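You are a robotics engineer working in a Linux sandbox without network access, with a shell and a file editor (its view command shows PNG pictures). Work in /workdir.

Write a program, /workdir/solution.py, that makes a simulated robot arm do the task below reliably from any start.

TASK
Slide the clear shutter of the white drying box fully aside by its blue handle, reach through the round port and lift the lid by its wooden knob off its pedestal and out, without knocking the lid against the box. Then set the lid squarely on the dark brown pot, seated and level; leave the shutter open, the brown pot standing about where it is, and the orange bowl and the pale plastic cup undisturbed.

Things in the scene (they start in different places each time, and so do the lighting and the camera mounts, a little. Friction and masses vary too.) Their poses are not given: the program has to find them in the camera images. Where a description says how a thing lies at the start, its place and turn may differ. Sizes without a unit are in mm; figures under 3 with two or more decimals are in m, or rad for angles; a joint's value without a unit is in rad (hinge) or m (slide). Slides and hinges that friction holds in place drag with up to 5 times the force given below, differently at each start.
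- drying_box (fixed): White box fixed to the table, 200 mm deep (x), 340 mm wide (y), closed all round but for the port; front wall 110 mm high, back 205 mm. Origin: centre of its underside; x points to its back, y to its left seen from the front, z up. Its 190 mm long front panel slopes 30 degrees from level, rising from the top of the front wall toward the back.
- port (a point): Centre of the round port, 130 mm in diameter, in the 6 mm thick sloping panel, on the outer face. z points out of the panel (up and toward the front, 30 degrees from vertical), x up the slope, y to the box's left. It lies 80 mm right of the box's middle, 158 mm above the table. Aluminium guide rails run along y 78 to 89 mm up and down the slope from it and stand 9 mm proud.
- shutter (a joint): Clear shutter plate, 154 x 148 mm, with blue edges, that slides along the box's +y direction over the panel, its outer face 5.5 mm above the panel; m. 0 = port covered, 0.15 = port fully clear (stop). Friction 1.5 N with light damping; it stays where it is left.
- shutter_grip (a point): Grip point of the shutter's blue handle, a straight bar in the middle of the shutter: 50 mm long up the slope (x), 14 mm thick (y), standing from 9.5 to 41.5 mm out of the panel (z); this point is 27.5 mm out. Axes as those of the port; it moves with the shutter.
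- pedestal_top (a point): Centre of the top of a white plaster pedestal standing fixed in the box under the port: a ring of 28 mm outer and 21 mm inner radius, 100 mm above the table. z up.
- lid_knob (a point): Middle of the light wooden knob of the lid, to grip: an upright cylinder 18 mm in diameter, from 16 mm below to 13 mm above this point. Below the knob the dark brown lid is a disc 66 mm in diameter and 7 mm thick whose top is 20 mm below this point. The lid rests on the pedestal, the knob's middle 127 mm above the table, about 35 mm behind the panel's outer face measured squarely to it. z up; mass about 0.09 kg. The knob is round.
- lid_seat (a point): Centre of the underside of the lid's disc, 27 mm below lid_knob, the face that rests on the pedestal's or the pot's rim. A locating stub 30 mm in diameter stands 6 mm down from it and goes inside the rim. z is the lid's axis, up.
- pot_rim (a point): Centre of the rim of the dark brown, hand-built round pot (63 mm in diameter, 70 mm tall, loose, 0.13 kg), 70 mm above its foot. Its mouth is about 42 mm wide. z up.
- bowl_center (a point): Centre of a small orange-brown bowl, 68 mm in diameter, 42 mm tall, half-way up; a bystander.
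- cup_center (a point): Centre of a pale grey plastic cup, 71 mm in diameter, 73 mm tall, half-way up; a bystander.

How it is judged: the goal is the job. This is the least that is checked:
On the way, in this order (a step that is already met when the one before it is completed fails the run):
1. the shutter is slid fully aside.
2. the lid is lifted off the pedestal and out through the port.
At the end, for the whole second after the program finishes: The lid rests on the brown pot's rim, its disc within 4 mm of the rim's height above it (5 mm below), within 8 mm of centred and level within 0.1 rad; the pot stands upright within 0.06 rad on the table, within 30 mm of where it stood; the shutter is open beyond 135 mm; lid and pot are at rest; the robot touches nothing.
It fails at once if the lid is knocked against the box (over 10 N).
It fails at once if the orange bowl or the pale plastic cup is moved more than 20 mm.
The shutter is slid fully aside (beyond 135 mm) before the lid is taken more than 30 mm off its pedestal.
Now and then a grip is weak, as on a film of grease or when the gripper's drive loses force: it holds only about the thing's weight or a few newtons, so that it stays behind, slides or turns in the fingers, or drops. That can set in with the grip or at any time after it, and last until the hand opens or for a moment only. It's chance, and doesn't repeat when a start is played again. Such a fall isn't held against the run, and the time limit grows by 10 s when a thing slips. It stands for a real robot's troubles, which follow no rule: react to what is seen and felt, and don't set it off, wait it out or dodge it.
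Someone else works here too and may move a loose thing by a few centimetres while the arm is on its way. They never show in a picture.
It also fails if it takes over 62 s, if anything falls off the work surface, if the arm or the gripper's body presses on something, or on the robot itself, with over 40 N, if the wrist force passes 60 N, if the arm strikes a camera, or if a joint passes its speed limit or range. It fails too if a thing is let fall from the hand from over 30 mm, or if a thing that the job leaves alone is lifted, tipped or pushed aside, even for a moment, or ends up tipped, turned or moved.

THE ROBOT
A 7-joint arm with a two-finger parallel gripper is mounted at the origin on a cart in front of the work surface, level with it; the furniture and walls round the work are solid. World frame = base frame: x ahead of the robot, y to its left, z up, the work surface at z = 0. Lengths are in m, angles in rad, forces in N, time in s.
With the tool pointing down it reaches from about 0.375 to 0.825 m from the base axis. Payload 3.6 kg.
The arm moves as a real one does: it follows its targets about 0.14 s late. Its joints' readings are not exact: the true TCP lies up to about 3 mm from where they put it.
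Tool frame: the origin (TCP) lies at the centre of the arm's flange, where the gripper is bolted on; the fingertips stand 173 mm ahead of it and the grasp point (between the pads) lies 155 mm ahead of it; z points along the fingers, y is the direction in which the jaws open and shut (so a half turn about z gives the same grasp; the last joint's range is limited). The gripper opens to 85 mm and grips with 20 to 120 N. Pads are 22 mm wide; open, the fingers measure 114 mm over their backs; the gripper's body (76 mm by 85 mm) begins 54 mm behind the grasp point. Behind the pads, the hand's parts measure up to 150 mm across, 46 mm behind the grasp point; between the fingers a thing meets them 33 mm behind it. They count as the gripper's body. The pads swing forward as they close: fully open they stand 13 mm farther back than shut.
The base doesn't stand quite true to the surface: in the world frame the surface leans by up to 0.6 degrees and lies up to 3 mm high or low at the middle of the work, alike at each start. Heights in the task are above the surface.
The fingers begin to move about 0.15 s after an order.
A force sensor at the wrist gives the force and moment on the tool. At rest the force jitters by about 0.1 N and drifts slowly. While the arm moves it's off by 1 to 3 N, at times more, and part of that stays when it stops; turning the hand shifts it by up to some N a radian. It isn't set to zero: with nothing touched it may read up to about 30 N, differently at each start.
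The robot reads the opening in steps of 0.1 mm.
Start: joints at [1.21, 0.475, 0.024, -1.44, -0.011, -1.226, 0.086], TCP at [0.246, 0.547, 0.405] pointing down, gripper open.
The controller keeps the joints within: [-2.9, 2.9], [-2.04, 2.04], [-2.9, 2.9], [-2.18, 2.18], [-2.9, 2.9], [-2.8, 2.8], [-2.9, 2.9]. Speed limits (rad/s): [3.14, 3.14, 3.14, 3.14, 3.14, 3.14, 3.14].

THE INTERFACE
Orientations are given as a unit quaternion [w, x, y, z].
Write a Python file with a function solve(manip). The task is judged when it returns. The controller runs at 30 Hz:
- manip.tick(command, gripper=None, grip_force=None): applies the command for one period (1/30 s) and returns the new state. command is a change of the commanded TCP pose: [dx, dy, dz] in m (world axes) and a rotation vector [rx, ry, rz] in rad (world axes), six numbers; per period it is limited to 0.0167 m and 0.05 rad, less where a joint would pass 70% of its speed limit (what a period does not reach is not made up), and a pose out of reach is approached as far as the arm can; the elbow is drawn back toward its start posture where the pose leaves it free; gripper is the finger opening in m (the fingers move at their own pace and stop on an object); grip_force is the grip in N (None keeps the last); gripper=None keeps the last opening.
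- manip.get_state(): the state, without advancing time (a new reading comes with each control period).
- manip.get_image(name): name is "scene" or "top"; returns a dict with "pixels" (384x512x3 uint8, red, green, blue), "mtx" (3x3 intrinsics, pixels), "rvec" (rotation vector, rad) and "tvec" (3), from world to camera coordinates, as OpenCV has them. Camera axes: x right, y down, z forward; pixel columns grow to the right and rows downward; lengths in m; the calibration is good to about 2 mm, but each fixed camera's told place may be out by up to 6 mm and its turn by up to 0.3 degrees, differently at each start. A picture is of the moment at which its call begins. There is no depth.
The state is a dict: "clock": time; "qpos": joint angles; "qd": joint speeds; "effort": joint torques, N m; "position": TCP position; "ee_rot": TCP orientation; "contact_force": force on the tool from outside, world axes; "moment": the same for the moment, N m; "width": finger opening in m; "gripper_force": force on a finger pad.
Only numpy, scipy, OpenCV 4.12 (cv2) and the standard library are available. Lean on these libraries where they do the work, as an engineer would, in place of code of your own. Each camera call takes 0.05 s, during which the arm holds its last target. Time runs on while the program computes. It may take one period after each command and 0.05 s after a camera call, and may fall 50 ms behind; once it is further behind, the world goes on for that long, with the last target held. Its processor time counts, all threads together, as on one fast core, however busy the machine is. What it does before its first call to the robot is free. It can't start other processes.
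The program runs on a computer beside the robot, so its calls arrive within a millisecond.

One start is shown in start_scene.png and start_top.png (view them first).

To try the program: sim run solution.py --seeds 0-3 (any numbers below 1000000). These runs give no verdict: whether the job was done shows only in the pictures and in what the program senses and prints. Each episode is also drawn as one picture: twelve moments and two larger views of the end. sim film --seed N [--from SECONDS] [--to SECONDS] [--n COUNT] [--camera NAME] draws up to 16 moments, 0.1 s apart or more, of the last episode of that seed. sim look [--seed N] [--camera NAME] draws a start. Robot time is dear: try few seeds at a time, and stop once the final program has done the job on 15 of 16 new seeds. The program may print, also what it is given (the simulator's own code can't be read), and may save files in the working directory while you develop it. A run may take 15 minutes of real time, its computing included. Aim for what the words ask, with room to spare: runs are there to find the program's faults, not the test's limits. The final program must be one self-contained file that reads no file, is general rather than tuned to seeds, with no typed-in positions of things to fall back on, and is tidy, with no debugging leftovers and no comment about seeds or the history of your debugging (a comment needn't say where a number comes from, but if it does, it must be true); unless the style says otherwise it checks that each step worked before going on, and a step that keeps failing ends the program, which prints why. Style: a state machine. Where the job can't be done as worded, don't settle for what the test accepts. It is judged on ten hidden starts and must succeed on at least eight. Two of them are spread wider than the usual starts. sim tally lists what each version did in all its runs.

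View /workdir/start_scene.png

View /workdir/start_top.png

```bash
cd /workdir; ls -la; sim --help; sim run --help; sim look --help; sim film --help; nproc; python3 -c "import cv2,scipy,numpy;print(cv2.__version__,scipy.__version__,numpy.__version__)"
```

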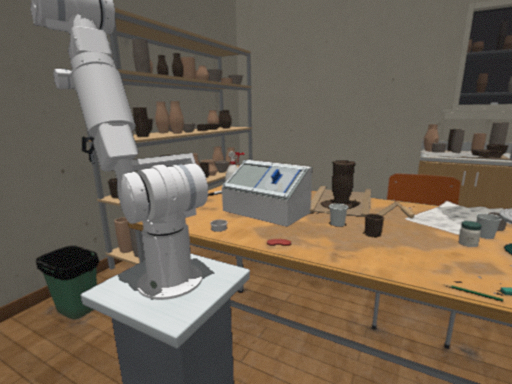

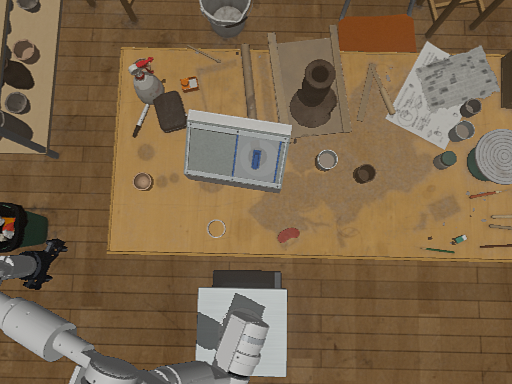

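```text
total 612
drwxr-xr-x  3 agent agent   4096 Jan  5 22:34 .
drwxr-xr-x 23 root  root    4096 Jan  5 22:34 ..
drwxr-xr-x  2 agent agent   4096 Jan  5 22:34 pics
-rw-r--r--  1 agent agent 315931 Jan  1  1970 start_scene.png
-rw-r--r--  1 agent agent 291239 Jan  1  1970 start_top.png
usage: sim [-h] {run,look,film,tally} ...

positional arguments:
  {run,look,film,tally}

options:
  -h, --help            show this help message and exit
usage: sim run [-h] [--seeds SEEDS] [--film] program

positional arguments:
  program

options:
  -h, --help     show this help message and exit
  --seeds SEEDS
  --film
usage: sim look [-h] [--seed SEED] [--camera CAMERA]

options:
  -h, --help       show this help message and exit
  --seed SEED
  --camera CAMERA
usage: sim film [-h] [--seed SEED] [--from START] [--to STOP] [--n N]
                [--camera CAMERA]

options:
  -h, --help       show this help message and exit
  --seed SEED
  --from START
  --to STOP
  --n N
  --camera CAMERA
4
4.12.0 1.16.1 2.3.5
```

```bash
cd /workdir; mkdir -p dev data; cat > dev/grab.py <<'E'
import numpy as np, pickle, time, os
def solve(manip):
    s=manip.get_state(); print(s)
    d={n:manip.get_image(n) for n in("scene","top")}
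    d['top2']=manip.get_image('top')
    for n in d: print(n,{k:v for k,v in d[n].items() if k!='pixels'})
    pickle.dump(d,open('data/grab_%d.pkl'%int(time.time()*1000),'wb'))
E
time sim run dev/grab.py --seeds 0-1; for s in 0 1 2 3; do sim look --seed $s --camera top; done; ls -la pics data; sim tally
```

```text
seed 0: ran (1.45 s)
  peaks (forces smoothed over 0.04 s; joint_speed as a share of its limit): {'wrist_N': 0.01, 'joint_speed': 0.0}
  printed:
    {'clock': 0.0, 'qpos': array([ 1.20819336,  0.47554977,  0.02644225, -1.44381645, -0.01142828,
           -1.22457479,  0.08447613]), 'qd': array([-1.13817426e-03, -9.47906475e-04, -8.49848469e-04,  3.22448465e-04,
           -4.34812230e-05,  8.35184620e-04,  3.49039390e-04]), 'effort': array([-7.94543829e-03, -4.84205401e+01, -2.44694812e+00,  1.36853499e+01,
           -1.69121310e+00,  1.24267377e-02,  2.16159356e-02]), 'position': array([0.24506404, 0.54704652, 0.40318588]), 'ee_rot': array([ 1.29546721e-04,  8.38773027e-01,  5.44479712e-01, -1.27893635e-03]), 'contact_force': array([  6.08706841,  11.7998448 , -19.77115032]), 'moment': array([ 0.2777804 , -0.35522199, -0.12763624]), 'gripper_force': 0.0, 'width': 0.085455}
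    scene {'mtx': array([[298.93962181,   0.        , 259.12310355],
           [  0.        , 298.93962181, 193.66775149],
           [  0.        ,   0.        ,   1.        ]]), 'rvec': array([ 1.61107444, -1.00425024,  0.7247553 ]), 'tvec': array([-0.2552609 ,  0.23585689,  0.79881442])}
    top {'mtx': array([[392.0548488 ,   0.        , 255.24470891],
           [  0.        , 392.0548488 , 192.40437757],
           [  0.        ,   0.        ,   1.        ]]), 'rvec': array([ 2.15834178, -2.1528456 ,  0.13395686]), 'tvec': array([-0.01069593,  0.5144938 ,  1.37885258])}
    top2 {'mtx': array([[392.0548488 ,   0.        , 255.24470891],
           [  0.        , 392.0548488 , 192.40437757],
           [  0.        ,   0.        ,   1.        ]]), 'rvec': array([ 2.15834178, -2.1528456 ,  0.13395686]), 'tvec': array([-0.01069593,  0.5144938 ,  1.37885258])}
seed 1: ran (1.45 s)
  peaks (forces smoothed over 0.04 s; joint_speed as a share of its limit): {'wrist_N': 0.01, 'joint_speed': 0.0}
  printed:
    {'clock': 0.0, 'qpos': array([ 1.20819762,  0.47555367,  0.0264363 , -1.44382069, -0.01142708,
           -1.22456351,  0.08446771]), 'qd': array([-9.76260992e-04, -5.36704743e-04,  1.26262460e-03,  1.28031942e-03,
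            9.55062183e-05, -5.27165346e-06,  6.66256997e-04]), 'effort': array([-4.79526560e-03, -4.83970998e+01, -2.43567952e+00,  1.37132530e+01,
           -1.67033280e+00,  2.14294461e-02,  2.12489239e-02]), 'position': array([0.24506424, 0.54704709, 0.40318219]), 'ee_rot': array([ 1.29183784e-04,  8.38771115e-01,  5.44482661e-01, -1.27728200e-03]), 'contact_force': array([  1.78495773, -11.17748174,  -5.09632517]), 'moment': array([-0.11950449,  0.04172511, -0.14328847]), 'gripper_force': 0.0, 'width': 0.085455}
    scene {'mtx': array([[298.93962181,   0.        , 259.12310355],
           [  0.        , 298.93962181, 193.66775149],
           [  0.        ,   0.        ,   1.        ]]), 'rvec': array([ 1.62950233, -0.9832039 ,  0.74247666]), 'tvec': array([-0.25241726,  0.23610299,  0.77797081])}
    top {'mtx': array([[392.0548488 ,   0.        , 255.24470891],
           [  0.        , 392.0548488 , 192.40437757],
           [  0.        ,   0.        ,   1.        ]]), 'rvec': array([ 2.1495346 , -2.19114602,  0.11229378]), 'tvec': array([-0.01788134,  0.480176  ,  1.3865259 ])}
    top2 {'mtx': array([[392.0548488 ,   0.        , 255.24470891],
           [  0.        , 392.0548488 , 192.40437757],
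           [  0.        ,   0.        ,   1.        ]]), 'rvec': array([ 2.1495346 , -2.19114602,  0.11229378]), 'tvec': array([-0.01788134,  0.480176  ,  1.3865259 ])}
2 run
picture: /workdir/pics/look_1.png
picture: /workdir/pics/look_2.png
picture: /workdir/pics/look_3.png
picture: /workdir/pics/look_4.png
data:
total 3472
drwxr-xr-x 2 agent agent    4096 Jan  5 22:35 .
drwxr-xr-x 5 agent agent    4096 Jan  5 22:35 ..
-rw-r--r-- 1 agent agent 1770488 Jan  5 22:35 grab_1799188523334.pkl
-rw-r--r-- 1 agent agent 1770488 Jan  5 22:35 grab_1799188523392.pkl

pics:
total 1176
drwxr-xr-x 2 agent agent   4096 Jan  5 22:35 .
drwxr-xr-x 5 agent agent   4096 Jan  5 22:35 ..
-rw-r--r-- 1 agent agent 295612 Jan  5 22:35 look_1.png
-rw-r--r-- 1 agent agent 295229 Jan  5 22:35 look_2.png
-rw-r--r-- 1 agent agent 300924 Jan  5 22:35 look_3.png
-rw-r--r-- 1 agent agent 294631 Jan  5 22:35 look_4.png
version 1, dev/grab.py: 2 runs, on seeds 0-1; peak wrist force 0 N, highest fall 0 mm, largest shift of a thing to be left alone 0 mm
The program as it stands hasn't run.

real	0m6.110s
user	0m0.031s
sys	0m0.005s
```

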